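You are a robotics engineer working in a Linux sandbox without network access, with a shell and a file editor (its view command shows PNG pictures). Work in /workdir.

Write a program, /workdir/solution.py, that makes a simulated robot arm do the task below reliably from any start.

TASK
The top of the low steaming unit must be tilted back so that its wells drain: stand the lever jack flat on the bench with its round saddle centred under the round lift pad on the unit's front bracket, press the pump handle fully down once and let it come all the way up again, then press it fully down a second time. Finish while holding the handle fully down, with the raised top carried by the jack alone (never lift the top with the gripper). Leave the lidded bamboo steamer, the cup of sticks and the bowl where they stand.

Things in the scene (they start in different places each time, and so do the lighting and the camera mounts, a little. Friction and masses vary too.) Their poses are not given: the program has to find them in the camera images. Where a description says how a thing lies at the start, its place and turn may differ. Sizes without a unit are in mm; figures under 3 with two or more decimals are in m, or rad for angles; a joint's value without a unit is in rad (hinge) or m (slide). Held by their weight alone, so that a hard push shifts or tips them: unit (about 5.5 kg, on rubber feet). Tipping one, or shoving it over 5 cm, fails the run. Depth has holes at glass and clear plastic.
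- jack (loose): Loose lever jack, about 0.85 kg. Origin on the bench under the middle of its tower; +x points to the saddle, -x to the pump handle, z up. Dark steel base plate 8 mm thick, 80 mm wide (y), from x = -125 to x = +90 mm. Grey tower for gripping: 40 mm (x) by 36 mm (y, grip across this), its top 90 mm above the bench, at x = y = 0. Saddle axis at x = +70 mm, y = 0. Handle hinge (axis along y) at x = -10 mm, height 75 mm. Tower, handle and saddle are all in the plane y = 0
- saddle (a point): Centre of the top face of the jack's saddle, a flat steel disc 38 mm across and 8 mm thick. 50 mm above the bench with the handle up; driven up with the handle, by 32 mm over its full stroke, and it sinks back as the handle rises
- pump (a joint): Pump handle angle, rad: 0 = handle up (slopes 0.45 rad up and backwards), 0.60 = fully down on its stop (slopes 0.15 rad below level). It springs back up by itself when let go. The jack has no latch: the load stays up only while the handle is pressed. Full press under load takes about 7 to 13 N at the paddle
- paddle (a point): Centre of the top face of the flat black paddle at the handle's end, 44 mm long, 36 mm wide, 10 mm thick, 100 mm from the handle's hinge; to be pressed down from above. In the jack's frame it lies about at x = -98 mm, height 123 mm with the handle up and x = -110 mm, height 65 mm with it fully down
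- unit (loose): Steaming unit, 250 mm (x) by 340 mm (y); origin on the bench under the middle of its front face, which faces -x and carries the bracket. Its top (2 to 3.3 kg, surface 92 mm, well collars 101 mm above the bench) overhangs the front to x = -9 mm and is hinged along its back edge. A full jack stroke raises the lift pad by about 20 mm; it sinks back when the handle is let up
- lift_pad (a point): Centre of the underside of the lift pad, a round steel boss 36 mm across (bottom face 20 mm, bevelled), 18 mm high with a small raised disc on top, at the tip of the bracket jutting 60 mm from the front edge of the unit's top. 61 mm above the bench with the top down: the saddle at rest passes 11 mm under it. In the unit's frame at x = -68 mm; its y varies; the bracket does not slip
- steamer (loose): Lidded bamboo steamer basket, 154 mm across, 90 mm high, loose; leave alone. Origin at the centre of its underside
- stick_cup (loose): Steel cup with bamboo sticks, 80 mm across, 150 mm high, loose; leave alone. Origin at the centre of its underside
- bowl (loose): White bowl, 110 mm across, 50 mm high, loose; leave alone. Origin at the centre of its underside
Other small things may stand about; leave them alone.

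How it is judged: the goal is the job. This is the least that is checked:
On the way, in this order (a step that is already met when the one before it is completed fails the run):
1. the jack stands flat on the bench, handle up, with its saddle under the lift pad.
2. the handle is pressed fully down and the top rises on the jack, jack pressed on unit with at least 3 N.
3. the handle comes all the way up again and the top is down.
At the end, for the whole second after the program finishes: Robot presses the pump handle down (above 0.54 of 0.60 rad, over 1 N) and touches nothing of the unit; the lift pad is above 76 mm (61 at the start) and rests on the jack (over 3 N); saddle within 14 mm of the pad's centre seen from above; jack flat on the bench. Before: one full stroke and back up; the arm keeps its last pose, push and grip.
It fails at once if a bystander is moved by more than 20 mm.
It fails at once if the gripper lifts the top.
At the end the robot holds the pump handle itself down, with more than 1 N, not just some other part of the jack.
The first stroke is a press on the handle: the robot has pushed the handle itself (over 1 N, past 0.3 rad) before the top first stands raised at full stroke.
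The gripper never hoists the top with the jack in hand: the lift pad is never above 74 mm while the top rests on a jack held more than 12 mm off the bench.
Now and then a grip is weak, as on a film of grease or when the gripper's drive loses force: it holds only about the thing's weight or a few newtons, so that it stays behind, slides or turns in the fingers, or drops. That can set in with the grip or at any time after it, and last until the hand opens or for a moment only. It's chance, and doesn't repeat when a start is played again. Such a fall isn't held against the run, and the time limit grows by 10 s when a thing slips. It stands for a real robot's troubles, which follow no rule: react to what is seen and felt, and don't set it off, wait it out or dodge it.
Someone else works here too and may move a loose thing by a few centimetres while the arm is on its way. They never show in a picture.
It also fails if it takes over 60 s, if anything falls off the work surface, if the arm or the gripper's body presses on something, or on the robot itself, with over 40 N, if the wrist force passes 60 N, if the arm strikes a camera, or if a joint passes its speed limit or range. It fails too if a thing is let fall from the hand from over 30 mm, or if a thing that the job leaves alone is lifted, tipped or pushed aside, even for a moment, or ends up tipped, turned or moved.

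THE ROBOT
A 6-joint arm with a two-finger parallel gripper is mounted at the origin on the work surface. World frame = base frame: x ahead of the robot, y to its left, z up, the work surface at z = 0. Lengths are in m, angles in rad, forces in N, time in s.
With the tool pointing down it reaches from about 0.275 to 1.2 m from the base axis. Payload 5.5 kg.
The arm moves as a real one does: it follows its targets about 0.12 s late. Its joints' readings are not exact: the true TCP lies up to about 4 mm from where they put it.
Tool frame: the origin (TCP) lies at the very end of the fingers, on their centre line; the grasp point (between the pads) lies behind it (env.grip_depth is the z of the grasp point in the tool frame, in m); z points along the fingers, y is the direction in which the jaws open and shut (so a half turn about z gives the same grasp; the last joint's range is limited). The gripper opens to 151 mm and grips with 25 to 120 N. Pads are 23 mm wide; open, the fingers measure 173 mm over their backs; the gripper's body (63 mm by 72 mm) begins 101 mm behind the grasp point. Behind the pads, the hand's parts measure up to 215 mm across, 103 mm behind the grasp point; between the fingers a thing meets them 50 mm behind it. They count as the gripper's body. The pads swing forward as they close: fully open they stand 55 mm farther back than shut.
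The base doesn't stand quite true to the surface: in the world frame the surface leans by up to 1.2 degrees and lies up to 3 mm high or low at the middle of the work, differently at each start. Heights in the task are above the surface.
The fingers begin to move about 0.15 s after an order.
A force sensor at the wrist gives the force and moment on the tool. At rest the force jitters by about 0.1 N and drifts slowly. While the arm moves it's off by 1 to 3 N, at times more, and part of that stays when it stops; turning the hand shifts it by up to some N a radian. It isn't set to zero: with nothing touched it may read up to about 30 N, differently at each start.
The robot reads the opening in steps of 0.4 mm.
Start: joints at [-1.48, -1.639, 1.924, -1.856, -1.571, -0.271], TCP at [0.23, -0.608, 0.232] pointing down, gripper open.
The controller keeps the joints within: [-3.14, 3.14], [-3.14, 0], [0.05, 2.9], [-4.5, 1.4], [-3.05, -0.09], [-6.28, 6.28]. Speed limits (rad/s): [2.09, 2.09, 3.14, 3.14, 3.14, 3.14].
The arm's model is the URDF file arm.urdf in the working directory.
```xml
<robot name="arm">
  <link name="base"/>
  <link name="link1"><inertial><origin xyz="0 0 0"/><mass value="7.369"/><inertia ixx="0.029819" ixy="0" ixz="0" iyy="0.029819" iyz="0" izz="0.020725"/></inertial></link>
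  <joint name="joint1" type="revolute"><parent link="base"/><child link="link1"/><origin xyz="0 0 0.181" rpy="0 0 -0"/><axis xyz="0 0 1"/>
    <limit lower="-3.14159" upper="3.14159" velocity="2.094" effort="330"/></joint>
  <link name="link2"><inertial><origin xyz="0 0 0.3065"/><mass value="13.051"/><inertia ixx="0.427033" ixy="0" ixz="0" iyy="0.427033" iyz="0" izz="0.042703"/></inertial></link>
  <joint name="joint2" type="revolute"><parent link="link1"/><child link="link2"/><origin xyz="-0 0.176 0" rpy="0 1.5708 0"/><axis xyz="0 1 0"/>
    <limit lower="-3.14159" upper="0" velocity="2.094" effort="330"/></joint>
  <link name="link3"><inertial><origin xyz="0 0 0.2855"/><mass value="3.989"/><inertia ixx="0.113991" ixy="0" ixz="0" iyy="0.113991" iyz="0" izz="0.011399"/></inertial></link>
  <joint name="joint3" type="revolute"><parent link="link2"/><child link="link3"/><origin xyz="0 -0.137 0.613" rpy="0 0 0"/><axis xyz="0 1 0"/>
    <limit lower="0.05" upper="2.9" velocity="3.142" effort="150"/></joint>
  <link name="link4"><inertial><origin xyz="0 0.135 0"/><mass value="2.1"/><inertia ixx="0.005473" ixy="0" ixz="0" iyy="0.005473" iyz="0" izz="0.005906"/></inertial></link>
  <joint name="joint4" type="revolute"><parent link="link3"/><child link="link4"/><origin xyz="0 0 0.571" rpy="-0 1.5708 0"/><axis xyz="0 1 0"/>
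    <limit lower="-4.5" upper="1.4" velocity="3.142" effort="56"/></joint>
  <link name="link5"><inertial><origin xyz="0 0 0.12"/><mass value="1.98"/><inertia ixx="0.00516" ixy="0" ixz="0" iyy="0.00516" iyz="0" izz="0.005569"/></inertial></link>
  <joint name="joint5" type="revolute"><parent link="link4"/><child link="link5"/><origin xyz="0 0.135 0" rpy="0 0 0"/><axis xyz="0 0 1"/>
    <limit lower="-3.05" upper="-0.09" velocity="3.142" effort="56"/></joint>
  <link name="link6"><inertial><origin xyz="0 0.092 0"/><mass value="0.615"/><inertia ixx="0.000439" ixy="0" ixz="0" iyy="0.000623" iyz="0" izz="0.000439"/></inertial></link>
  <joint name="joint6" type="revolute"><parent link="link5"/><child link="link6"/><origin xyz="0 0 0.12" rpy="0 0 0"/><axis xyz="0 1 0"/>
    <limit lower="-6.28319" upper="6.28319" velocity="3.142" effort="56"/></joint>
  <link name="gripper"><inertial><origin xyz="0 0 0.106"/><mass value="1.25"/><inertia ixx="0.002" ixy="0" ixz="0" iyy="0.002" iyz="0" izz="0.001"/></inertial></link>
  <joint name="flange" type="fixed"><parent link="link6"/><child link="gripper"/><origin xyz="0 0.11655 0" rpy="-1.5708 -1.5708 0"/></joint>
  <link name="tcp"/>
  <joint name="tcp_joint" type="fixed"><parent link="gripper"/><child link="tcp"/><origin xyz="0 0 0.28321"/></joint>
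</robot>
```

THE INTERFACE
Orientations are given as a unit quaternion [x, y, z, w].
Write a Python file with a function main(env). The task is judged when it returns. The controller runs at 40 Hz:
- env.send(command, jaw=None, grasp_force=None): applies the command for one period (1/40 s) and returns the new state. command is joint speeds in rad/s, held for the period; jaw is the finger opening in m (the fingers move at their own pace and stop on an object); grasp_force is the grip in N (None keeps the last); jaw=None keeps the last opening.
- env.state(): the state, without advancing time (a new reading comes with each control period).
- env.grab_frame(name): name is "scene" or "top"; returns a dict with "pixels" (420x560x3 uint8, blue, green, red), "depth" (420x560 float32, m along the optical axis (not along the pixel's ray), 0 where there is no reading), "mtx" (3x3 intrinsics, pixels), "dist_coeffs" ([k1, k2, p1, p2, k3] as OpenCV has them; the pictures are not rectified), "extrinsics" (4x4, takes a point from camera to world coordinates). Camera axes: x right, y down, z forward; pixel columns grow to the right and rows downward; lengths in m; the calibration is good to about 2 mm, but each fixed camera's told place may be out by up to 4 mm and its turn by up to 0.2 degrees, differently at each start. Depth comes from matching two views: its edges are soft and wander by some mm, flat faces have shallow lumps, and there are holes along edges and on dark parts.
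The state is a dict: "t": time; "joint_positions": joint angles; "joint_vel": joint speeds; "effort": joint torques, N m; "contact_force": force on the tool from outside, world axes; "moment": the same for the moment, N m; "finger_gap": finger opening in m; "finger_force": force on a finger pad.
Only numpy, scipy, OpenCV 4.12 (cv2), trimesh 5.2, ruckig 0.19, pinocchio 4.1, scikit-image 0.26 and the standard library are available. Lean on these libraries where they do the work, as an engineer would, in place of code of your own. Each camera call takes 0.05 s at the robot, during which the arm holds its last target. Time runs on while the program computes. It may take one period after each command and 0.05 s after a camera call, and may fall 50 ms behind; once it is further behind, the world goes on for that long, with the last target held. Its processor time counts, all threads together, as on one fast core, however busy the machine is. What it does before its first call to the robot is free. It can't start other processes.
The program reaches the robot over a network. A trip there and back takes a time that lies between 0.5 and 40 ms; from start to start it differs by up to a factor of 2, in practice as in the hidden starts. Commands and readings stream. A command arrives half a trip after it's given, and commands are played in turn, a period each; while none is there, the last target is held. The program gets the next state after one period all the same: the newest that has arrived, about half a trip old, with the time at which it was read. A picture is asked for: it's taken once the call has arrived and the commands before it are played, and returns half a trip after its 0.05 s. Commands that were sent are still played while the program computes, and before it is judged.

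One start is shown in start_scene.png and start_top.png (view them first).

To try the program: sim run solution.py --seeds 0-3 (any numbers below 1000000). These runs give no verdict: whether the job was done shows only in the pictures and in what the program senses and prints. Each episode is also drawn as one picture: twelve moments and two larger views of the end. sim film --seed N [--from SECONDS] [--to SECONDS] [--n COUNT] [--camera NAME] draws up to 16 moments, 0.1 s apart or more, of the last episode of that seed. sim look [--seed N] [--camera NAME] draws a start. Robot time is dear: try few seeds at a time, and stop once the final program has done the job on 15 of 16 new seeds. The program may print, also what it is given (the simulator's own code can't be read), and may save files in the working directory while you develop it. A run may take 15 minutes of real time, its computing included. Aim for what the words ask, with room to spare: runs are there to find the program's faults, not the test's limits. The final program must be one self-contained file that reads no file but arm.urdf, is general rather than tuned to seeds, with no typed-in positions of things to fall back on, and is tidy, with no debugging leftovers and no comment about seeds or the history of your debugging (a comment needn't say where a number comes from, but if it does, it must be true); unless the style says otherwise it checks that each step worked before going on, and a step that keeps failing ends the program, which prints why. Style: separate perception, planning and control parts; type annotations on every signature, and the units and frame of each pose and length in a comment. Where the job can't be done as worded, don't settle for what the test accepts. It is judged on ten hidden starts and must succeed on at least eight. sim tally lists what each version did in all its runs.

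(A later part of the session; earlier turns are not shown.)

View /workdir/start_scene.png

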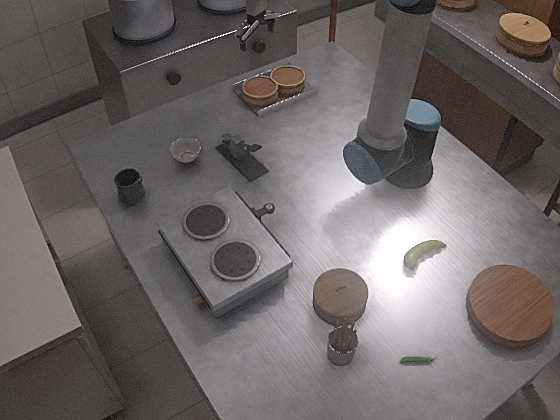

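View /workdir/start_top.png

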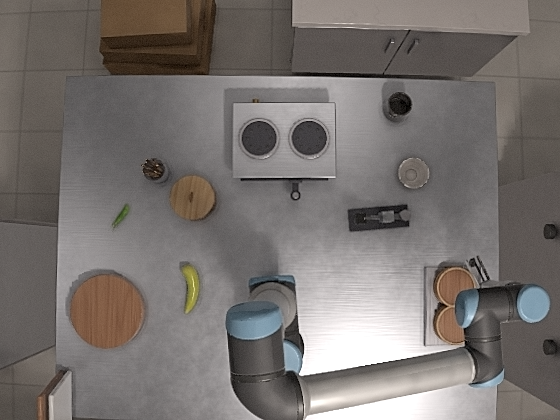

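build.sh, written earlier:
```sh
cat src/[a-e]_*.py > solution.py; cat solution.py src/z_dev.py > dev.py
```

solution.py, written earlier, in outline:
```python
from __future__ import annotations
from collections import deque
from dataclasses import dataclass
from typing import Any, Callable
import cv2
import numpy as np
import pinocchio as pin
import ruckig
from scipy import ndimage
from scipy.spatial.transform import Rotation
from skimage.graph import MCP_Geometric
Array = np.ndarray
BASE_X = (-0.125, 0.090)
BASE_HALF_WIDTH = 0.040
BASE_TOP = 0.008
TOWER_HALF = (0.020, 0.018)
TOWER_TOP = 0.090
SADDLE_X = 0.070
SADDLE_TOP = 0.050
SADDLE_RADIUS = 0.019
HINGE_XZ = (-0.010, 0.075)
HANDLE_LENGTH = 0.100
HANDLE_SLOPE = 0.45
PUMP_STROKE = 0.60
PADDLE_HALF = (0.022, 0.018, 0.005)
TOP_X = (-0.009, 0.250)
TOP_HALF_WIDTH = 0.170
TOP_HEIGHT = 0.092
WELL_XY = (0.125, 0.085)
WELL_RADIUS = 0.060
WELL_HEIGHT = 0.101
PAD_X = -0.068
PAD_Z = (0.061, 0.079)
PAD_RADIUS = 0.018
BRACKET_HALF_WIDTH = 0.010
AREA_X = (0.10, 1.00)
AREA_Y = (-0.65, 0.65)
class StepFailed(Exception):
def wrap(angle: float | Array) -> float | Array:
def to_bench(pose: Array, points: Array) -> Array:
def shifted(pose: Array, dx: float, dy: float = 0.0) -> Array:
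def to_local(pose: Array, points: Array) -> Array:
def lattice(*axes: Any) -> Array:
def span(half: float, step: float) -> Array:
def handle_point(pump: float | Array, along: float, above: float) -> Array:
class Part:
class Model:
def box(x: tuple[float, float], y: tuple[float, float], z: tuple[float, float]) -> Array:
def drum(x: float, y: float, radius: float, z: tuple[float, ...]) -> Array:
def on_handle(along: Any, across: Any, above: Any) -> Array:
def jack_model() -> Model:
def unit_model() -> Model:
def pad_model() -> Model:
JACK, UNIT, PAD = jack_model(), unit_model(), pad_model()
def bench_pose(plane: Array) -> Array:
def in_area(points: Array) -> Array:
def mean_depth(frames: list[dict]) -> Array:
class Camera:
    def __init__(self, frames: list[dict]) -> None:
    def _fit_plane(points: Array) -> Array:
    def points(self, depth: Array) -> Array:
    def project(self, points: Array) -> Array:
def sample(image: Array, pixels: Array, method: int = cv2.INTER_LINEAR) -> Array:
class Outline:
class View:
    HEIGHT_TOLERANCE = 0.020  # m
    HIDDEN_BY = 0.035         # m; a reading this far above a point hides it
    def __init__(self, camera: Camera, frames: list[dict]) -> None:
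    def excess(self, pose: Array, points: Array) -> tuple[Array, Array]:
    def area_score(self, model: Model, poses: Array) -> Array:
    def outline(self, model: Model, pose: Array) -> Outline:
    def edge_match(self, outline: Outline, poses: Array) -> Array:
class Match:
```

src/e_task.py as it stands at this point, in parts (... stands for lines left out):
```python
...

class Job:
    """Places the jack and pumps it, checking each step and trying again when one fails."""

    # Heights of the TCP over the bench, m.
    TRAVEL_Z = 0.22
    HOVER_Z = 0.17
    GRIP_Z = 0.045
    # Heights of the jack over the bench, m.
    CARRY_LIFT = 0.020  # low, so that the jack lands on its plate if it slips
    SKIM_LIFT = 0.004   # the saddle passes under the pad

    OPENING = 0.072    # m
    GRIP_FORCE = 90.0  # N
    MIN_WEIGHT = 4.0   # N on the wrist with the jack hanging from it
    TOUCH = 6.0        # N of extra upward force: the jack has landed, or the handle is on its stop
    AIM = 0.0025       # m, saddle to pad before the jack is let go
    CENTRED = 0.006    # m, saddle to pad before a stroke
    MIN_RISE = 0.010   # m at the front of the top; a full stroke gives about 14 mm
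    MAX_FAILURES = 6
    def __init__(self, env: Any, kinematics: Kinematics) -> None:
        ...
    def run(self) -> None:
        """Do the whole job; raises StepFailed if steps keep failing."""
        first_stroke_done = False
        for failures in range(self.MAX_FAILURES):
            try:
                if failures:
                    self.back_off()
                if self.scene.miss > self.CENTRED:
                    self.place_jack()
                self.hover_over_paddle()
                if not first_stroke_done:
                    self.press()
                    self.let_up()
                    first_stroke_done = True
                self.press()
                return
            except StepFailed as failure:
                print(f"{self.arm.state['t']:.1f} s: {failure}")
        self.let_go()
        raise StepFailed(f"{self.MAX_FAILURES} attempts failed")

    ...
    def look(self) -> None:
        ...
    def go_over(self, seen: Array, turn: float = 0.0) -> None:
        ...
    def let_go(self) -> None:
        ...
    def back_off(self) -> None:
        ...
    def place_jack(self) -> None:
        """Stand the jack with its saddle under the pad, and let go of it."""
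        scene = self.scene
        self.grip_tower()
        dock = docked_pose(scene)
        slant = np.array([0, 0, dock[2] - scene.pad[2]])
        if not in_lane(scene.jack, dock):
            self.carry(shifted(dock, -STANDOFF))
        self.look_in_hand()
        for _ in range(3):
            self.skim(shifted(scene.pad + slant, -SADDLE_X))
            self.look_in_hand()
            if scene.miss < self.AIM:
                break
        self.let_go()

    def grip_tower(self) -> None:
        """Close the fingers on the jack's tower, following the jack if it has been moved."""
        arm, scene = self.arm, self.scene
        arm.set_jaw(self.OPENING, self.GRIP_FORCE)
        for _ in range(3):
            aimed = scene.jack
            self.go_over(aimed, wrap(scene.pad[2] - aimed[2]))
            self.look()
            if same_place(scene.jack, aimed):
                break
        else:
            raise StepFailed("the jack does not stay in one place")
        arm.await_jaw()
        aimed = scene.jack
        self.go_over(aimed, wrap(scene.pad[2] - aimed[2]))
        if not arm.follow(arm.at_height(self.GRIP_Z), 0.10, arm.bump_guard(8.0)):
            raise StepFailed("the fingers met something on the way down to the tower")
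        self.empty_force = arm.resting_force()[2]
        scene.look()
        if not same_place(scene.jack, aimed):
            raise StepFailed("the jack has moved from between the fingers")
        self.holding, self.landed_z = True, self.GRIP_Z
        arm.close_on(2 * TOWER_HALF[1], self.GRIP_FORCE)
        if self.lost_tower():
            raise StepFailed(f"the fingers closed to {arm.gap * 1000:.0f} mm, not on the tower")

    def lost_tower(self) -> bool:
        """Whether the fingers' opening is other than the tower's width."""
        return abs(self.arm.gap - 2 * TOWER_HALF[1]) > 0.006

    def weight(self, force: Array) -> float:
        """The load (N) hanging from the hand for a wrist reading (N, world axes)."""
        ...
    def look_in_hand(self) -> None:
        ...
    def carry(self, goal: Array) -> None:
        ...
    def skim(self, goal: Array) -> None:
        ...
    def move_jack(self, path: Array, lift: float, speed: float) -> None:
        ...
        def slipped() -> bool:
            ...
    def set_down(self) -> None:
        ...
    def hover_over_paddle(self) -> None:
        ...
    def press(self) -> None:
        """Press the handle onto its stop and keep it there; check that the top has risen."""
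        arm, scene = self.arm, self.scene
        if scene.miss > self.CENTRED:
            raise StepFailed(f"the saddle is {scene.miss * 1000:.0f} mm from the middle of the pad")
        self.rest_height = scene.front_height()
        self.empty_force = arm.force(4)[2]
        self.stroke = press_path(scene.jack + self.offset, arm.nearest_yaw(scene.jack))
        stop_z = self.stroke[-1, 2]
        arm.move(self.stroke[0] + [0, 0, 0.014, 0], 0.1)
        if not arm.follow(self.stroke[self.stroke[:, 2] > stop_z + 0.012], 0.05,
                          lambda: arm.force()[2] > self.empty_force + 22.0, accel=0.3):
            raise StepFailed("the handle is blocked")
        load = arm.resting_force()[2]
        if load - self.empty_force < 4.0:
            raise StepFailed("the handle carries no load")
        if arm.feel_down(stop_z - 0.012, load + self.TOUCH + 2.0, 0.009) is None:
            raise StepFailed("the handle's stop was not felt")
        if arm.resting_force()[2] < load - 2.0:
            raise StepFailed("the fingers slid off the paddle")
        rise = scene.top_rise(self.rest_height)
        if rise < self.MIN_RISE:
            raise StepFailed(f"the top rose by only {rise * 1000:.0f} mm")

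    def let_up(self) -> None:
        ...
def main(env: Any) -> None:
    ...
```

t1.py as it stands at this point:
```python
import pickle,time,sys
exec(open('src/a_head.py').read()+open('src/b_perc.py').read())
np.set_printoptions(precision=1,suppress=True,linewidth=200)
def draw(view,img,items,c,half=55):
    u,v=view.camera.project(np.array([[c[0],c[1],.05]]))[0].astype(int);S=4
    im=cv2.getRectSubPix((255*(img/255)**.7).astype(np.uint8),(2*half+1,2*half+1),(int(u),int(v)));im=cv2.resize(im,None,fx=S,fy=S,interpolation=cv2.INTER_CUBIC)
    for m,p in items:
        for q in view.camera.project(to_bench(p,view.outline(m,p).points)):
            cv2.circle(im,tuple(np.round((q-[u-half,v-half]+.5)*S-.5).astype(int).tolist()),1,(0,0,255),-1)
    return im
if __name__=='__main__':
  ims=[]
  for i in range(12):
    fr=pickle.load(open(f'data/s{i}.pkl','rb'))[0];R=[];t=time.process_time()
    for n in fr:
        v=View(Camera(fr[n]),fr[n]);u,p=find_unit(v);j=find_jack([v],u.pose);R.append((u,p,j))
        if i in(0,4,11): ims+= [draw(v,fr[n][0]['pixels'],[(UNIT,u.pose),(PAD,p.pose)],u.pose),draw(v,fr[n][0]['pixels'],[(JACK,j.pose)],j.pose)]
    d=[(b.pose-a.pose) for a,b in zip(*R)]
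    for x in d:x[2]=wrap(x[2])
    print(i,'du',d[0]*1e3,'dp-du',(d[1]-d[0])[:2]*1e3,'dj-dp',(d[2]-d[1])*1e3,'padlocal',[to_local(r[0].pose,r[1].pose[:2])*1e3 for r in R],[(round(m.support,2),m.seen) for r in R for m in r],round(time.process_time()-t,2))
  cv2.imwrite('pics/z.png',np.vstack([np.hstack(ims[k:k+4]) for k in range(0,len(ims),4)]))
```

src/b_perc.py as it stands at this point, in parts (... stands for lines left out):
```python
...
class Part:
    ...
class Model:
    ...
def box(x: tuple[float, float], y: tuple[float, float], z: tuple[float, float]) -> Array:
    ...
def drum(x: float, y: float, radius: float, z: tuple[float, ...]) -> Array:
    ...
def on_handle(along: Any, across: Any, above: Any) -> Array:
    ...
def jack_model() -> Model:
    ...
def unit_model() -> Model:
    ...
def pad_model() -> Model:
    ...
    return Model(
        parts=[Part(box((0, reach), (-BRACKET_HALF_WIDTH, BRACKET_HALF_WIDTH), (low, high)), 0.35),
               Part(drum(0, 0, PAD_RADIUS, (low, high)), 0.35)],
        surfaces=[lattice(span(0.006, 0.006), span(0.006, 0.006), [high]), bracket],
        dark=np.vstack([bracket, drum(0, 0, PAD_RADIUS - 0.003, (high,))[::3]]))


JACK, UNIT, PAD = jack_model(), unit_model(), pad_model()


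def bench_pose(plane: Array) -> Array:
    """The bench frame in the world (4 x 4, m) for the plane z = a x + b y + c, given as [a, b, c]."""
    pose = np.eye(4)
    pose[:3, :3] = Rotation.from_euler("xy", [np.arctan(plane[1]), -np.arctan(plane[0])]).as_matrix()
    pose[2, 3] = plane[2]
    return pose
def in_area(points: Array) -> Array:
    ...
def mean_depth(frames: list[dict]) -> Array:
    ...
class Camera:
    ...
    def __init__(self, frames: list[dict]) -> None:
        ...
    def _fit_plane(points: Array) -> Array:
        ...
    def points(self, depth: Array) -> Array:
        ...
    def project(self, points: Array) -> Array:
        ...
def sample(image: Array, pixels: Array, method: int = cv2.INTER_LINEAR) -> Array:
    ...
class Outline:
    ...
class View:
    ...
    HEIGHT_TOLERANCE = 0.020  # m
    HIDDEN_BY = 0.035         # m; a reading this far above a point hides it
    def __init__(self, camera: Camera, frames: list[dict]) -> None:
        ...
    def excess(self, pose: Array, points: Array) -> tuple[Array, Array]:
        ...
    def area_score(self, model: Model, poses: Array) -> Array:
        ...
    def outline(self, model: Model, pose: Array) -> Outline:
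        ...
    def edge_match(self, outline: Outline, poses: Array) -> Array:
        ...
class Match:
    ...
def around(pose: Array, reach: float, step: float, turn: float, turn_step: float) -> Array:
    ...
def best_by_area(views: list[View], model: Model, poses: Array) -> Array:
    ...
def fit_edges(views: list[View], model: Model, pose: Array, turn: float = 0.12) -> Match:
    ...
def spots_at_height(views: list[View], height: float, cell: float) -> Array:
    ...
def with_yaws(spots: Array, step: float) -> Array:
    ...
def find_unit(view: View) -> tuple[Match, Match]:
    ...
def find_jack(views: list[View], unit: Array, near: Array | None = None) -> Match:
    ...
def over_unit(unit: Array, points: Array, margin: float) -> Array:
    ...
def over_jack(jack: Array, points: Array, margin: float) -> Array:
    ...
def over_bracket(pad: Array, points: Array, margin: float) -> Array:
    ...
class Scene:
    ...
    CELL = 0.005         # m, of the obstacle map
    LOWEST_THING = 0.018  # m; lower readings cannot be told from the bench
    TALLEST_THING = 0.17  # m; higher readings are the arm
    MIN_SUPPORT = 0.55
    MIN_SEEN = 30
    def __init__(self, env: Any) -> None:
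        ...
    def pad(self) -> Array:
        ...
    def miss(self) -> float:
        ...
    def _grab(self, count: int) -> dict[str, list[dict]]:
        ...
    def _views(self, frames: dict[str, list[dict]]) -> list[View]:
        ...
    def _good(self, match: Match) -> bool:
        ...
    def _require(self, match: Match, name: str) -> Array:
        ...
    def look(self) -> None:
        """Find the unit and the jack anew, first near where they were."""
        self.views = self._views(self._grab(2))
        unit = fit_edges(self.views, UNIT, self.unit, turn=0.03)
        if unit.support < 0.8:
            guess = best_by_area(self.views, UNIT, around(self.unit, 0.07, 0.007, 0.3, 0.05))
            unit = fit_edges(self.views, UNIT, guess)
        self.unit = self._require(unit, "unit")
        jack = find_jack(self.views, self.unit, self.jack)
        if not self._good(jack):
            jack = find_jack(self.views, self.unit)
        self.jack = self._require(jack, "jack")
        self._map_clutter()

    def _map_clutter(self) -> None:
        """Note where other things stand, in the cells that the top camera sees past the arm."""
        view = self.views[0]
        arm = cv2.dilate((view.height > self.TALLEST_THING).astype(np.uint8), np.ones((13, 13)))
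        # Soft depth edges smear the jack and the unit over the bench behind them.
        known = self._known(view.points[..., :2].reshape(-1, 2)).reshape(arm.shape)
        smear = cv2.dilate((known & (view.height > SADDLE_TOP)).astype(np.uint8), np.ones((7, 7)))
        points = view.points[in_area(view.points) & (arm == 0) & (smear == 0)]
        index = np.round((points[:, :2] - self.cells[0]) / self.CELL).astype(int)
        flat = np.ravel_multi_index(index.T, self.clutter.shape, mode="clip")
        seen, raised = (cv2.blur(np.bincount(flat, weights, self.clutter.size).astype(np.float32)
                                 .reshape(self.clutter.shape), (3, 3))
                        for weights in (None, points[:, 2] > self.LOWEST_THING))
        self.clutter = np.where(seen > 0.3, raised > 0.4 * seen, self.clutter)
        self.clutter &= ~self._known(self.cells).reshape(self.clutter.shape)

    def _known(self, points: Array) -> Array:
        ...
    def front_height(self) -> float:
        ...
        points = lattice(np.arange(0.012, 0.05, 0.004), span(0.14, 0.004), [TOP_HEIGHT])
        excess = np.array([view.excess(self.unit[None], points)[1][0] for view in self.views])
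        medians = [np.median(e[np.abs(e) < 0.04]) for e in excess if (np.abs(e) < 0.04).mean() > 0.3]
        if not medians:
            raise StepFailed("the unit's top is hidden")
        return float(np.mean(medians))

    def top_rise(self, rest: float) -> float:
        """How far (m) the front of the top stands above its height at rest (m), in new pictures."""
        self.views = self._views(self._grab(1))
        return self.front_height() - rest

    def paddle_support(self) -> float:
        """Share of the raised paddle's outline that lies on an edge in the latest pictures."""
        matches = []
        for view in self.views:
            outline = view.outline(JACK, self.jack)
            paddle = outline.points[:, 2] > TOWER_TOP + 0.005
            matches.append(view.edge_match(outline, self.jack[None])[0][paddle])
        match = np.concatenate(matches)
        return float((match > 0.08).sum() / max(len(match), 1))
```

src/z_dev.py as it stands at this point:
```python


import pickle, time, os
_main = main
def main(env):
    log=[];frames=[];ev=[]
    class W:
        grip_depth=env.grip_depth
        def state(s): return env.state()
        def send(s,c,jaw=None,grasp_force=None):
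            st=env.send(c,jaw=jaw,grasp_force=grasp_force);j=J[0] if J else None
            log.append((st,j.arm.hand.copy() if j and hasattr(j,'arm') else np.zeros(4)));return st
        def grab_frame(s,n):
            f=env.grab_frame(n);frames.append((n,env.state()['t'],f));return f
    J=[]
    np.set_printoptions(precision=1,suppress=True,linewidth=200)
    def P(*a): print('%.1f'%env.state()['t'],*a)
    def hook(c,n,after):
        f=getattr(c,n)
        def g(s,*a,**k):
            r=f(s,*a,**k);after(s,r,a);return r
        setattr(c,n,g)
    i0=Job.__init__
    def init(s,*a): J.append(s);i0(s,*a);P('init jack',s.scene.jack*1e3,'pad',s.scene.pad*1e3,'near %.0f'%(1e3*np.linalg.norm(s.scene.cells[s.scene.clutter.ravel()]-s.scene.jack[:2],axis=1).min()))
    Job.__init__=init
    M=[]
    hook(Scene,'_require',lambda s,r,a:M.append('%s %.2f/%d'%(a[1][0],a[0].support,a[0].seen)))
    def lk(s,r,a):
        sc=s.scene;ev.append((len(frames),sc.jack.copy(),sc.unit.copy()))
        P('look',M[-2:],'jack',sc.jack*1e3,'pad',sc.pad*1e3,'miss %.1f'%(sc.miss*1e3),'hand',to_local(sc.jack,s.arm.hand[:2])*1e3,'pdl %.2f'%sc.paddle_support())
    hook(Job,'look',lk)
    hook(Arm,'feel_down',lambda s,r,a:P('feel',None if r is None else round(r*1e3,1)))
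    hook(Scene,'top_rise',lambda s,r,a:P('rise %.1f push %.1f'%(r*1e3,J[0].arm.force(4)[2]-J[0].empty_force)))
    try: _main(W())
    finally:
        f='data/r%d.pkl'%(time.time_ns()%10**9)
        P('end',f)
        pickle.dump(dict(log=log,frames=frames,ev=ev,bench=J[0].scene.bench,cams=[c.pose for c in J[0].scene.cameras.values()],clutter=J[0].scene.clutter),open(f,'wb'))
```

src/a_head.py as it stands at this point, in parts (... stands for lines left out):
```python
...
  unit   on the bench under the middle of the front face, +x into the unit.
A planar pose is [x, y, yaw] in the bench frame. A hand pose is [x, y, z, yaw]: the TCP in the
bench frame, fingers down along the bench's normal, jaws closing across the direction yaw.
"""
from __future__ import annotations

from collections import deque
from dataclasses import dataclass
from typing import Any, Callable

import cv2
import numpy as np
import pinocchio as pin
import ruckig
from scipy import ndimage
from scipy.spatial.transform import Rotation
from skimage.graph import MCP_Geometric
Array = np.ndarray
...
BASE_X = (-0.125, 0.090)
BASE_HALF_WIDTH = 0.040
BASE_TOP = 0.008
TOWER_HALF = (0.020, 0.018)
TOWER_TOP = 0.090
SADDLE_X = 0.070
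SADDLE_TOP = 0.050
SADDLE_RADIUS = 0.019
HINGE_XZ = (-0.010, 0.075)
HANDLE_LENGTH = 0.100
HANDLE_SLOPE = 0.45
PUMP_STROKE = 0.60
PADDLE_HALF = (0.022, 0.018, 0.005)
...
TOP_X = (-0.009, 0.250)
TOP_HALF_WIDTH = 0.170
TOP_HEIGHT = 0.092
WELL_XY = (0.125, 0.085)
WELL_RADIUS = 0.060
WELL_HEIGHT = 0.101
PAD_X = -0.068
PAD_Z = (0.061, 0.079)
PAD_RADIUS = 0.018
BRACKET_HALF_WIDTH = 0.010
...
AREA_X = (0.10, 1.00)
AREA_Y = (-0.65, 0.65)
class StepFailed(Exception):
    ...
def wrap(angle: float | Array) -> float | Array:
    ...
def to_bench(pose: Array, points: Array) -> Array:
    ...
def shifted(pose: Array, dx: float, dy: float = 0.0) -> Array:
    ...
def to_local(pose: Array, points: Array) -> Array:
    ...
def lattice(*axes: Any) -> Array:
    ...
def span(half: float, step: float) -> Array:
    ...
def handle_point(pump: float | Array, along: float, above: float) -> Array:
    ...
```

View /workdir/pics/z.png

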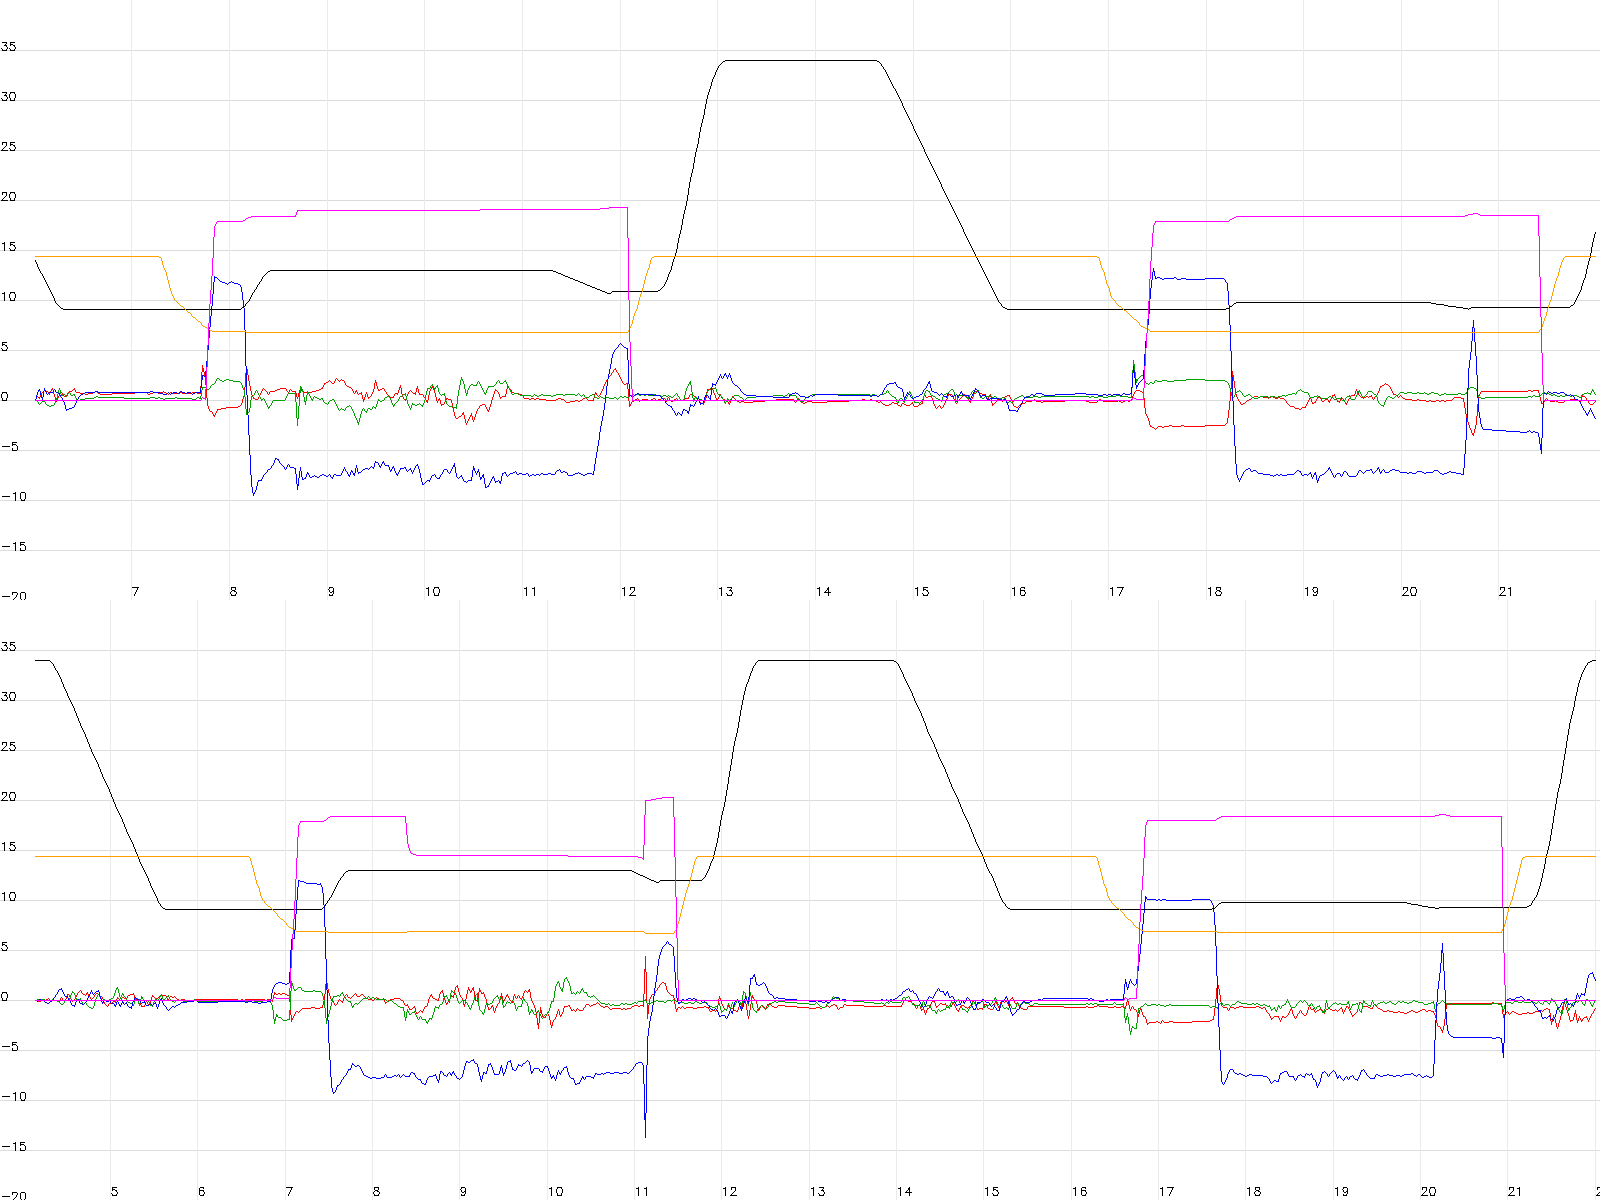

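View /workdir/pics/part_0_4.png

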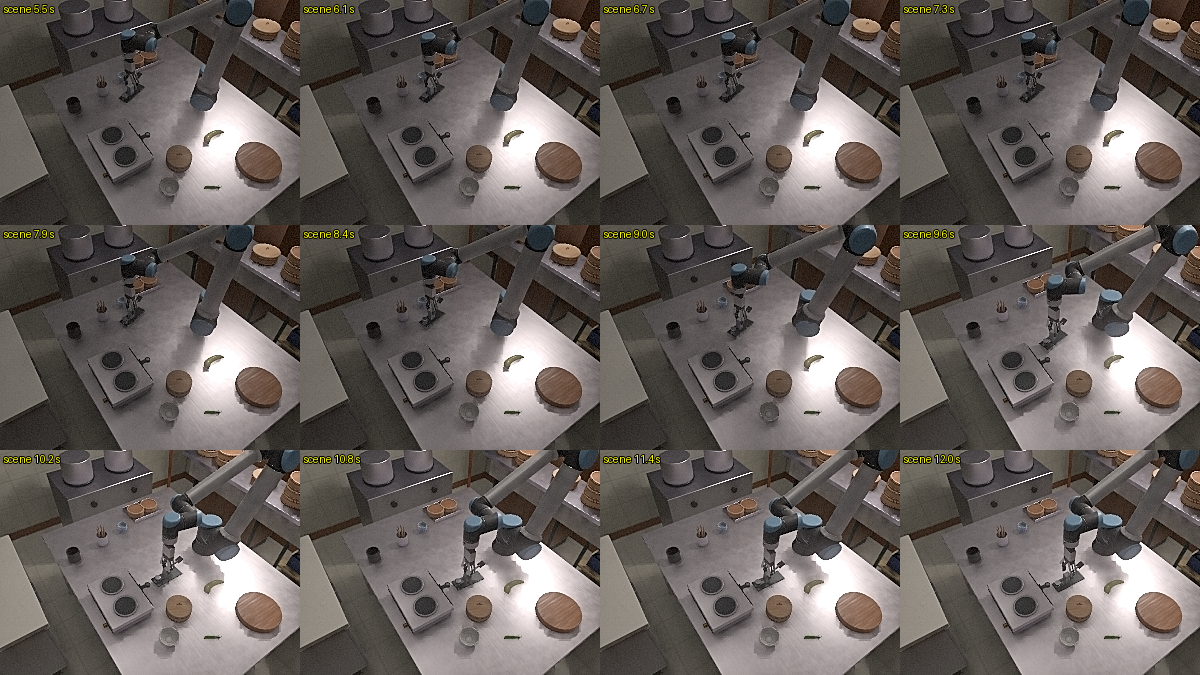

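```bash
cd /workdir; python3 - <<'E'
p='src/e_task.py';s=open(p).read()
s=s.replace('''                    self.place_jack()
                self.hover''','''                    first_stroke_done = False
                    self.place_jack()
                self.hover''')
a=s.index("        for _ in range(3):\n            aimed = scene.jack");b=s.index("        self.holding, self.landed_z = True")
s=s[:a]+'''        for _ in range(4):
            aimed = scene.jack
            self.go_over(aimed, wrap(scene.pad[2] - aimed[2]))
            if all(self.descend_to(z, speed, aimed) for z, speed in self.APPROACH):
                break
        else:
            raise StepFailed("the jack does not stay in one place")
        self.empty_force = arm.force(3)[2]
'''+s[b:]
s=s.replace('''    def lost_tower(self)''','''    def descend_to(self, z: float, speed: float, aimed: Array) -> bool:
        """Sink to a height (m) at `speed` (m/s); whether the jack is still at the planar pose aimed at."""
        self.arm.await_jaw()
        self.arm.move(self.arm.at_height(z), speed, 8.0)
        self.look()
        return same_place(self.scene.jack, aimed)

    def lost_tower(self)''')
s=s.replace("        self.empty_force = arm.force(3)[2]\n","        self.empty_force = arm.resting_force()[2]\n")
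s=s.replace('''    GRIP_Z = 0.045
''','''    GRIP_Z = 0.045
    # On the way down to the tower: heights (m) at which to look again, and speeds (m/s) to them.
    APPROACH = ((HOVER_Z, 0.15), (TOWER_TOP + 0.015, 0.15), (GRIP_Z, 0.08))
''')
s=s.replace('''        rise = scene.top_rise(self.rest_height)
        if rise < self.MIN_RISE:
            raise StepFailed(f"the top rose by only {rise * 1000:.0f} mm")
''','''        scene.look_under_load()
        rise = scene.front_height() - self.rest_height
        if rise < self.MIN_RISE:
            raise StepFailed(f"the top rose by only {rise * 1000:.0f} mm")
        if scene.miss > self.CENTRED + 0.003:
            raise StepFailed("the jack has shifted under the load")
''')
s=s.replace("check that the top has risen.","check that the jack has raised the top.")
open(p,'w').write(s)
p='src/b_perc.py';s=open(p).read()
a=s.index("    def top_rise");b=s.index("    def paddle_support")
s=s[:a]+s[b:]
s=s.replace('''    def _map_clutter(self)''','''    def look_under_load(self) -> None:
        """Take new pictures with the handle down, and find the jack by its plate and tower alone."""
        self.views = self._views(self._grab(2))
        self.jack = self._require(fit_edges(self.views, JACK_FRAME, self.jack), "pressed jack")

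    def _map_clutter(self)''')
s=s.replace('''JACK, UNIT, PAD = jack_model(), unit_model(), pad_model()
''','''JACK, UNIT, PAD = jack_model(), unit_model(), pad_model()
JACK_FRAME = replace(JACK, parts=JACK.parts[:2])  # the parts that pumping does not move
''')
open(p,'w').write(s)
p='src/z_dev.py';s=open(p).read()
a=s.index("    hook(Scene,'top_rise'");b=s.index("    try: _main")
s=s[:a]+'''    hook(Job,'press',lambda s,r,a:P('pressed',M[-1],'rise %.1f push %.1f miss %.1f'%((s.scene.front_height()-s.rest_height)*1e3,s.arm.force(4)[2]-s.empty_force,s.scene.miss*1e3)))
'''+s[b:]
s=s.replace("frames=frames,","frames=frames[:36],")
open(p,'w').write(s)
E
sed -i 's/import dataclass$/import dataclass, replace/' src/a_head.py; sh build.sh
cat > t4.py <<'E'
import pickle,time,sys
from solution import *
import solution as S
cv2.setNumThreads(1)
np.set_printoptions(precision=1,suppress=True,linewidth=200)
rng=np.random.default_rng(0)
class Env:
    def __init__(s,fr):s.fr=fr;s.k=0
    def grab_frame(s,n):
        m,t,f=s.fr[s.k];assert m==n;s.k+=1;return f
for f in sys.argv[1:]:
    D=pickle.load(open(f,'rb'));env=Env(D['frames']);sc=Scene(env)
    for k,j,u in D['ev']:
        if k>len(D['frames']):break
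        E=[]
        for r in range(8):
            env.k=k-4;a=rng.uniform(0,6.3,2);d=rng.uniform(.005,.055,2)
            sc.jack=j+[d[0]*np.cos(a[0]),d[0]*np.sin(a[0]),rng.uniform(-.4,.4)];sc.unit=u+[d[1]*np.cos(a[1]),d[1]*np.sin(a[1]),rng.uniform(-.15,.15)]
            try: sc.look();E.append(np.r_[np.linalg.norm((sc.jack-j)[:2]),abs(wrap(sc.jack-j)[2]),np.linalg.norm((sc.unit-u)[:2]),abs((sc.unit-u)[2])])
            except StepFailed as e: print(e)
        g=find_jack(sc.views,u)
        print(f,k,np.max(E,0)*1e3,'global',(g.pose-j)[:2]*1e3,'single',[(fit_edges([v],JACK,j).pose-j)[:2]*1e3 if len(v.outline(JACK,j).points)>30 else None for v in sc.views])
    if len(D['frames'])-k==2:
        v=[View(sc.cameras[n],[f]) for n,t,f in D['frames'][-2:]];m=fit_edges(v,JACK_FRAME,j);print('loaded',(m.pose-j)*1e3,m.support,m.seen)
E
for f in r129483678 r412992719 r47330468 r48738877; do OMP_NUM_THREADS=1 python3 t4.py data/$f.pkl > /tmp/$f.txt 2>&1 & done; wait; cat /tmp/r*.txt
```

```text
data/r129483678.pkl 12 [ 0.3  4.5  2.4 14.1] global [-0.  0.] single [array([ 0.7, -1.7]), array([0. , 0.3])]
data/r129483678.pkl 16 [0.4 2.3 0.2 0.8] global [-0.1 -0.1] single [array([ 0.3, -2.3]), array([0., 0.])]
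data/r129483678.pkl 24 [ 0.4  1.4  3.2 19.5] global [-0.1 -0. ] single [array([-0.7, -0.7]), array([0., 0.])]
data/r129483678.pkl 28 [0.2 3.2 0.2 1.1] global [-0.1  0.1] single [None, array([0., 0.])]
data/r129483678.pkl 32 [ 0.3  1.6  6.9 52.2] global [-0.1  0.1] single [array([-1.3,  0. ]), array([0.3, 0.3])]
data/r129483678.pkl 38 [0.4 2.2 0.3 1.1] global [0.2 0.3] single [array([-1. , -0.3]), array([0.3, 0.3])]
loaded [1.  0.  7.5] 0.805 200
data/r412992719.pkl 12 [ 0.2  1.9  2.4 14.1] global [-0.3 -0.1] single [array([-0.3,  0.3]), array([0.3, 0. ])]
data/r412992719.pkl 16 [0.3 1.6 0.2 1.9] global [ 0.1 -0.1] single [array([-0.3,  0.3]), array([ 0. , -0.3])]
data/r412992719.pkl 20 [ 0.1  3.9  3.2 19.5] global [-0.2 -0.2] single [None, array([0., 0.])]
data/r412992719.pkl 24 [0.3 3.  0.3 2.2] global [-0.1 -0.3] single [None, array([0., 0.])]
data/r412992719.pkl 28 [ 0.3  1.9  7.  52.2] global [0.1 0.1] single [array([-1.7,  0. ]), array([0.7, 0. ])]
data/r412992719.pkl 34 [0.3 2.7 0.4 2.5] global [0.2 0.1] single [array([-1.7,  0. ]), array([0.7, 0. ])]
loaded [ 0.3 -0.3  9.3] 0.8478260869565217 184
data/r47330468.pkl 12 [ 0.4  3.3  2.4 14.1] global [ 0.3 -0.2] single [None, array([1., 0.])]
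data/r47330468.pkl 20 [0.4 1.6 0.2 1.5] global [0.3 0.1] single [array([0. , 0.7]), array([ 0. , -0.3])]
data/r47330468.pkl 24 [ 0.4  3.2  3.2 19.5] global [0.2 0. ] single [array([-0.3,  0.7]), array([0., 0.])]
data/r47330468.pkl 28 [0.4 3.1 0.3 2.2] global [0.1 0.4] single [array([-1.,  1.]), array([ 0. , -0.3])]
data/r47330468.pkl 34 [ 0.4  2.8  6.9 52.2] global [-0.2  0. ] single [array([-1. ,  0.7]), array([ 0. , -0.7])]
loaded [0.  0.3 3.9] 0.8768472906403941 203
data/r48738877.pkl 12 [ 0.3  0.9  2.4 14.1] global [ 0.2 -0.1] single [array([-1.7,  0.7]), array([ 0.7, -0.3])]
data/r48738877.pkl 16 [0.3 3.4 0.2 1.6] global [-0.1 -0.1] single [array([-2. ,  2.3]), array([ 0.7, -0.3])]
data/r48738877.pkl 20 [ 0.4  5.4  3.2 19.5] global [-0.1  0.2] single [array([-3. , -0.3]), array([0., 0.])]
data/r48738877.pkl 24 [0.3 5.8 0.4 2.7] global [0.1 0. ] single [None, array([0., 0.])]
data/r48738877.pkl 28 [ 0.3  3.   4.3 33.9] global [0. 0.] single [array([-2.,  0.]), array([0.3, 0.3])]
data/r48738877.pkl 34 [0.3 1.9 0.4 1.7] global [-0.1  0.2] single [array([-2.3,  0.3]), array([0.3, 0.7])]
loaded [0.  0.3 0. ] 0.9322916666666666 192
```

```bash
cd /workdir; python3 - <<'E'
p='src/b_perc.py';s=open(p).read()
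s=s.replace('''        if unit.support < 0.8:
            guess = best_by_area(self.views, UNIT, around(self.unit, 0.07, 0.007, 0.3, 0.05))
            unit = fit_edges(self.views, UNIT, guess)
''','''        if unit.support < 0.9 or np.any(np.abs(unit.pose - self.unit) > [0.002, 0.002, 0.01]):
            guess = best_by_area(self.views, UNIT, around(self.unit, 0.07, 0.007, 0.3, 0.05))
            unit = fit_edges(self.views, UNIT, fit_edges(self.views, UNIT, guess).pose)
''')
open(p,'w').write(s)
E
sh build.sh; for f in r129483678 r412992719 r47330468 r48738877; do OMP_NUM_THREADS=1 python3 t4.py data/$f.pkl > /tmp/$f.txt 2>&1 & done; wait; cat /tmp/r*.txt | cut -c1-60; rm data/r158089365.pkl data/r752440852.pkl; sim run dev.py --seeds 6-11 | cut -c1-210
```

```text
data/r129483678.pkl 12 [0.3 4.5 0.3 1.2] global [-0.  0.] si
data/r129483678.pkl 16 [0.4 2.3 0.2 0.8] global [-0.1 -0.1] 
data/r129483678.pkl 24 [0.4 1.4 0.3 1.3] global [-0.1 -0. ] 
data/r129483678.pkl 28 [0.2 3.2 0.2 1.1] global [-0.1  0.1] 
data/r129483678.pkl 32 [0.3 1.6 0.3 1.1] global [-0.1  0.1] 
data/r129483678.pkl 38 [0.4 2.2 0.3 1.1] global [0.2 0.3] si
loaded [1.  0.  7.5] 0.805 200
data/r412992719.pkl 12 [0.2 1.9 0.4 1.9] global [-0.3 -0.1] 
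data/r412992719.pkl 16 [0.3 1.6 0.2 1.9] global [ 0.1 -0.1] 
data/r412992719.pkl 20 [0.1 3.9 0.3 2.5] global [-0.2 -0.2] 
data/r412992719.pkl 24 [0.3 3.  0.3 2.2] global [-0.1 -0.3] 
data/r412992719.pkl 28 [0.3 1.9 0.3 2.2] global [0.1 0.1] si
data/r412992719.pkl 34 [0.3 2.7 0.4 2.5] global [0.2 0.1] si
loaded [ 0.3 -0.3  9.3] 0.8478260869565217 184
data/r47330468.pkl 12 [0.4 3.3 0.2 2. ] global [ 0.3 -0.2] s
data/r47330468.pkl 20 [0.4 1.6 0.2 1.5] global [0.3 0.1] sin
data/r47330468.pkl 24 [0.4 3.2 0.3 1.4] global [0.2 0. ] sin
data/r47330468.pkl 28 [0.4 3.1 0.3 2.2] global [0.1 0.4] sin
data/r47330468.pkl 34 [0.4 2.8 0.4 1.6] global [-0.2  0. ] s
loaded [0.  0.3 3.9] 0.8768472906403941 203
data/r48738877.pkl 12 [0.3 0.9 0.2 1. ] global [ 0.2 -0.1] s
data/r48738877.pkl 16 [0.3 3.4 0.2 1.6] global [-0.1 -0.1] s
data/r48738877.pkl 20 [0.4 5.4 0.4 1.8] global [-0.1  0.2] s
data/r48738877.pkl 24 [0.3 5.8 0.4 2.7] global [0.1 0. ] sin
data/r48738877.pkl 28 [0.3 3.  0.3 1.9] global [0. 0.] singl
data/r48738877.pkl 34 [0.3 1.9 0.4 1.7] global [-0.1  0.2] s
loaded [0.  0.3 0. ] 0.9322916666666666 192
seed 6: ran (32.12 s, 2.05 s of it while the program computed)
  peaks (forces smoothed over 0.04 s; joint_speed as a share of its limit): {'wrist_N': 23.92, 'joint_speed': 0.43}
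  printed:
    1.5 init jack [ 447.7  264.7 -926.3] pad [605.1 103.7  38. ] near 163
    5.2 look ['u 1.00/289', 'j 0.79/253'] jack [ 447.6  264.6 -927.8] pad [605.1 103.7  38. ] miss 156.0 hand [-0.   0.2] pdl 0.94
    6.5 look ['u 1.00/289', 'j 0.83/248'] jack [ 447.8  264.5 -924.6] pad [605.1 103.7  38. ] miss 155.8 hand [-0.2 -0. ] pdl 0.94
    8.0 look ['u 1.00/289', 'j 0.81/248'] jack [ 447.5  264.5 -926.4] pad [605.1 103.7  38. ] miss 156.0 hand [0.  0.3] pdl 0.95
    13.6 feel 45.7
    14.1 look ['u 1.00/289', 'j 0.83/209'] jack [459.8  97.6  43. ] pad [605.1 103.7  38. ] miss 75.4 hand [0.4 0.9] pdl 0.97
    16.8 feel 45.9
    17.3 look ['u 1.00/289', 'j 0.75/187'] jack [535.9 101.   27.8] pad [605.1 103.7  38. ] miss 1.1 hand [-0.4  1. ] pdl 0.97
    19.9 look ['u 1.00/289', 'j 0.81/257'] jack [535.6 101.3  28.2] pad [605.1 103.7  38. ] miss 0.7 hand [-97.6   0.7] pdl 1.00
    23.6 feel 69.4
    24.3 pressed p 0.88/173 rise 15.1 push 20.4 miss 0.8
    26.5 look ['u 1.00/289', 'j 0.82/261'] jack [535.6 101.2  26. ] pad [605.1 103.7  38. ] miss 0.9 hand [-98.    0.9] pdl 1.00
    30.2 feel 69.4
    30.8 pressed p 0.86/167 rise 14.5 push 20.5 miss 0.9
    done: holding the handle down on the second stroke
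    30.8 end data/r735889791.pkl
seed 7: ran (33.14 s, 1.67 s of it while the program computed)
  peaks (forces smoothed over 0.04 s; joint_speed as a share of its limit): {'wrist_N': 24.47, 'joint_speed': 0.38}
  printed:
    1.4 init jack [518.3 278.  227.7] pad [ 578.6  -24.  -515.3] near 152
    5.3 look ['u 1.00/284', 'j 0.88/226'] jack [519.  278.  227.6] pad [ 578.6  -24.  -515.3] miss 317.9 hand [-0.6  0.2] pdl 0.93
    6.5 look ['u 1.00/284', 'j 0.89/234'] jack [519.  278.  231.9] pad [ 578.6  -24.  -515.3] miss 318.2 hand [-0.6  0.2] pdl 0.88
    7.9 look ['u 1.00/284', 'j 0.87/215'] jack [519.  278.  231.2] pad [ 578.6  -24.  -515.3] miss 318.1 hand [-0.6  0.2] pdl 1.00
    14.6 feel 45.3
    15.2 look ['u 1.00/284', 'j 0.89/212'] jack [ 451.8   47.5 -526.7] pad [ 578.6  -24.  -515.3] miss 75.6 hand [-0.1  0.5] pdl 1.00
    17.8 feel 45.4
    18.4 look ['u 1.00/284', 'j 0.83/194'] jack [ 518.    10.7 -513.3] pad [ 578.3  -24.1 -513.5] miss 0.8 hand [-0.2  0.2] pdl 1.00
    20.9 look ['u 1.00/284', 'j 0.81/266'] jack [ 517.3   10.7 -515.1] pad [ 578.6  -24.  -515.3] miss 0.4 hand [-97.3   0.3] pdl 1.00
    24.6 feel 69.1
    25.2 pressed p 0.86/186 rise 14.5 push 21.0 miss 0.1
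    27.4 look ['u 1.00/284', 'j 0.81/268'] jack [ 517.7   10.4 -516.2] pad [ 578.6  -24.  -515.3] miss 0.2 hand [-98.3   0.2] pdl 1.00
    31.1 feel 69.1
    31.8 pressed p 0.87/190 rise 14.1 push 21.5 miss 0.3
    done: holding the handle down on the second stroke
    31.8 end data/r636013499.pkl
seed 8: ran (33.4 s, 1.93 s of it while the program computed)
  peaks (forces smoothed over 0.04 s; joint_speed as a share of its limit): {'wrist_N': 23.27, 'joint_speed': 0.35}; upsets: ['jack was moved 16 mm at 3.3 s']
  printed:
    1.3 init jack [ 458.  -262.7 -636.6] pad [ 579.6    8.1 -121.8] near 194
    3.9 look ['u 1.00/287', 'j 0.80/209'] jack [ 467.3 -249.7 -633. ] pad [ 579.5    7.6 -120. ] miss 303.8 hand [  0.2 -16. ] pdl 1.00
    4.8 look ['u 1.00/287', 'j 0.78/185'] jack [ 467.3 -249.3 -633.7] pad [ 579.5    7.6 -120. ] miss 303.6 hand [ 0.2 -0.3] pdl 1.00
    6.0 look ['u 1.00/287', 'j 0.78/184'] jack [ 467.3 -249.5 -635.1] pad [ 579.6    8.1 -121.8] miss 304.3 hand [ 0.1 -0.1] pdl 1.00
    7.5 look ['u 1.00/287', 'j 0.76/173'] jack [ 467.3 -249.5 -635. ] pad [ 579.5    7.6 -120. ] miss 303.8 hand [ 0.1 -0.1] pdl 1.00
    13.8 feel 46.2
    14.3 look ['u 1.00/287', 'j 0.73/203'] jack [ 434.5   24.  -114.3] pad [ 579.5    7.6 -120. ] miss 75.9 hand [1. 1.] pdl 1.00
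    16.9 feel 46.3
    17.5 look ['u 1.00/287', 'j 0.66/181'] jack [ 510.3   15.3 -131.4] pad [ 579.6    8.1 -121.8] miss 1.9 hand [0.5 1.6] pdl 1.00
    20.1 look ['u 1.00/287', 'j 0.73/259'] jack [ 509.3   16.  -123.2] pad [ 579.6    8.1 -121.8] miss 1.0 hand [-96.8   1.9] pdl 1.00
    24.4 feel 64.1
    25.0 pressed p 0.80/187 rise 14.7 push 20.0 miss 0.7
    27.2 look ['u 1.00/287', 'j 0.72/260'] jack [ 510.3   15.7 -122.9] pad [ 579.6    8.1 -121.8] miss 1.0 hand [-98.9   1.8] pdl 1.00
    31.5 feel 64.3
    32.0 pressed p 0.80/179 rise 14.9 push 18.9 miss 1.4
    done: holding the handle down on the second stroke
    32.0 end data/r490976676.pkl
seed 9: ran (40.25 s, 2.32 s of it while the program computed)
  peaks (forces smoothed over 0.04 s; joint_speed as a share of its limit): {'wrist_N': 25.59, 'joint_speed': 0.43}; upsets: ['jack was moved 22 mm at 4.9 s']
  printed:
    1.4 init jack [  467.    390.7 -2876.6] pad [604.4  14.  125.2] near 166
    5.6 look ['u 1.00/288', 'j 0.93/182'] jack [  447.7   380.1 -2875.9] pad [604.4  14.  125.2] miss 413.8 hand [-21.4  -5.1] pdl 0.96
    6.6 look ['u 1.00/288', 'j 0.93/196'] jack [  447.4   380.1 -2878.8] pad [604.4  14.  125.2] miss 414.2 hand [-0.3  0.1] pdl 0.97
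    7.8 look ['u 1.00/288', 'j 0.91/194'] jack [  447.4   379.8 -2878. ] pad [604.4  14.1 123.4] miss 413.8 hand [-0.4 -0.2] pdl 0.97
    9.2 look ['u 1.00/288', 'j 0.86/180'] jack [  447.4   379.8 -2876.9] pad [604.4  14.  125.2] miss 413.8 hand [-0.4 -0.2] pdl 0.97
    16.6 feel 46.0
    17.2 look ['u 1.00/288', 'j 0.86/207'] jack [458.6  -0.5 126.4] pad [604.4  13.6 125.2] miss 76.6 hand [ 1.1 -4.1] pdl 1.00
    19.9 feel 46.2
    20.4 look ['u 1.00/288', 'j 0.71/167'] jack [535.6   2.9  82.4] pad [604.4  14.  125.2] miss 5.4 hand [ 0.8 -2. ] pdl 1.00
    22.3 feel 46.3
    22.7 look ['u 1.00/288', 'j 0.83/169'] jack [534.9   6.7 157. ] pad [604.4  14.  125.2] miss 3.7 hand [ 0.5 -3.6] pdl 1.00
    24.6 feel 46.2
    25.1 look ['u 1.00/288', 'j 0.82/167'] jack [534.6   5.6 127.7] pad [604.4  14.  125.2] miss 0.6 hand [ 0.8 -3.9] pdl 1.00
    27.8 look ['u 1.00/288', 'j 0.85/243'] jack [534.    5.9 132.8] pad [604.4  14.  125.2] miss 1.6 hand [-97.1  -3.9] pdl 0.97
    31.7 feel 67.6
    32.2 pressed p 0.87/158 rise 14.1 push 22.0 miss 2.1
    34.4 look ['u 1.00/288', 'j 0.82/250'] jack [534.    5.9 132.7] pad [604.4  14.1 123.4] miss 1.5 hand [-97.8  -3.9] pdl 0.97
    38.3 feel 67.5
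    38.9 pressed p 0.84/162 rise 14.3 push 21.2 miss 1.7
    done: holding the handle down on the second stroke
    38.9 end data/r594981754.pkl
seed 10: ran (30.01 s, 0.97 s of it while the program computed)
  peaks (forces smoothed over 0.04 s; joint_speed as a share of its limit): {'wrist_N': 24.28, 'joint_speed': 0.42}
  printed:
    1.0 init jack [ 482.  -289.3 1020.2] pad [ 552.9 -109.3   66.2] near 148
    3.9 look ['u 1.00/282', 'j 0.97/236'] jack [ 481.7 -289.3 1018.4] pad [ 552.9 -109.3   66.2] miss 125.3 hand [ 0.2 -0.3] pdl 1.00
    5.1 look ['u 1.00/282', 'j 0.93/227'] jack [ 481.7 -289.3 1013.7] pad [ 552.9 -109.3   66.2] miss 125.3 hand [ 0.2 -0.3] pdl 0.96
    6.5 look ['u 1.00/282', 'j 0.91/199'] jack [ 482.  -289.3 1018.7] pad [ 552.9 -109.3   66.2] miss 125.2 hand [-0.  0.] pdl 1.00
    12.1 feel 45.3
    12.6 look ['u 1.00/282', 'j 0.82/204'] jack [ 401.9 -113.6   76.6] pad [ 552.9 -109.3   66.2] miss 81.2 hand [ 5.9 -5.8] pdl 1.00
    15.3 feel 45.5
    15.8 look ['u 1.00/282', 'j 0.81/176'] jack [ 482.8 -114.    61.2] pad [ 552.9 -109.3   66.2] miss 0.5 hand [ 6.3 -5.8] pdl 1.00
    18.3 look ['u 1.00/282', 'j 0.81/239'] jack [ 482.4 -114.3   58.7] pad [ 552.9 -109.3   66.2] miss 1.1 hand [-97.4  -5.7] pdl 0.96
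    21.8 feel 71.2
    22.4 pressed p 0.82/160 rise 14.4 push 21.1 miss 1.6
    24.5 look ['u 1.00/282', 'j 0.82/245'] jack [ 482.4 -114.6   58.8] pad [ 552.9 -109.3   66.2] miss 1.3 hand [-97.7  -5.4] pdl 1.00
    28.1 feel 71.2
    28.6 pressed p 0.81/163 rise 16.1 push 21.8 miss 1.5
    done: holding the handle down on the second stroke
    28.6 end data/r770716877.pkl
seed 11: ran (31.11 s, 0.76 s of it while the program computed)
  peaks (forces smoothed over 0.04 s; joint_speed as a share of its limit): {'wrist_N': 22.69, 'joint_speed': 0.41}
  printed:
    0.9 init jack [  566.7  -243.  -1745.2] pad [568.8 -75.8 126.9] near 120
    3.7 look ['u 1.00/288', 'j 0.77/124'] jack [  567.   -242.3 -1741. ] pad [568.8 -75.8 126.9] miss 235.9 hand [ 0.7 -0.2] pdl 0.58
    4.8 look ['u 1.00/288', 'j 0.81/120'] jack [  567.3  -242.7 -1736.7] pad [568.8 -75.8 126.9] miss 236.3 hand [ 0.4 -0.6] pdl 0.58
    6.2 look ['u 1.00/288', 'j 0.88/113'] jack [  567.3  -243.3 -1736.3] pad [568.8 -75.8 126.9] miss 236.9 hand [-0.2 -0.7] pdl 0.61
    12.7 feel 45.4
    13.2 look ['u 1.00/288', 'j 0.78/207'] jack [421.7 -94.5 122.9] pad [568.8 -75.8 126.9] miss 78.3 hand [ 3.1 -0.8] pdl 1.00
    15.8 feel 45.7
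    16.3 look ['u 1.00/288', 'j 0.78/172'] jack [499.1 -84.7 123.3] pad [568.8 -75.8 126.9] miss 0.4 hand [ 3.5 -0.8] pdl 1.00
    18.9 look ['u 1.00/288', 'j 0.81/234'] jack [498.4 -84.  124. ] pad [568.8 -75.8 126.9] miss 1.1 hand [-97.3  -1.5] pdl 0.96
    22.7 feel 68.1
    23.2 pressed p 0.87/157 rise 14.2 push 20.1 miss 1.2
    25.4 look ['u 1.00/288', 'j 0.80/235'] jack [498.7 -84.  127.2] pad [568.8 -75.8 126.9] miss 1.0 hand [-98.2  -0.5] pdl 1.00
    29.3 feel 68.1
    29.8 pressed p 0.87/154 rise 14.5 push 20.6 miss 1.0
    done: holding the handle down on the second stroke
    29.8 end data/r941354908.pkl
seed 6 drawn, picture: /workdir/pics/film_25_6.png
seed 7 drawn, picture: /workdir/pics/film_25_7.png
seed 8 drawn, picture: /workdir/pics/film_25_8.png
seed 9 drawn, picture: /workdir/pics/film_25_9.png
seed 10 drawn, picture: /workdir/pics/film_25_10.png
seed 11 drawn, picture: /workdir/pics/film_25_11.png
6 run
```

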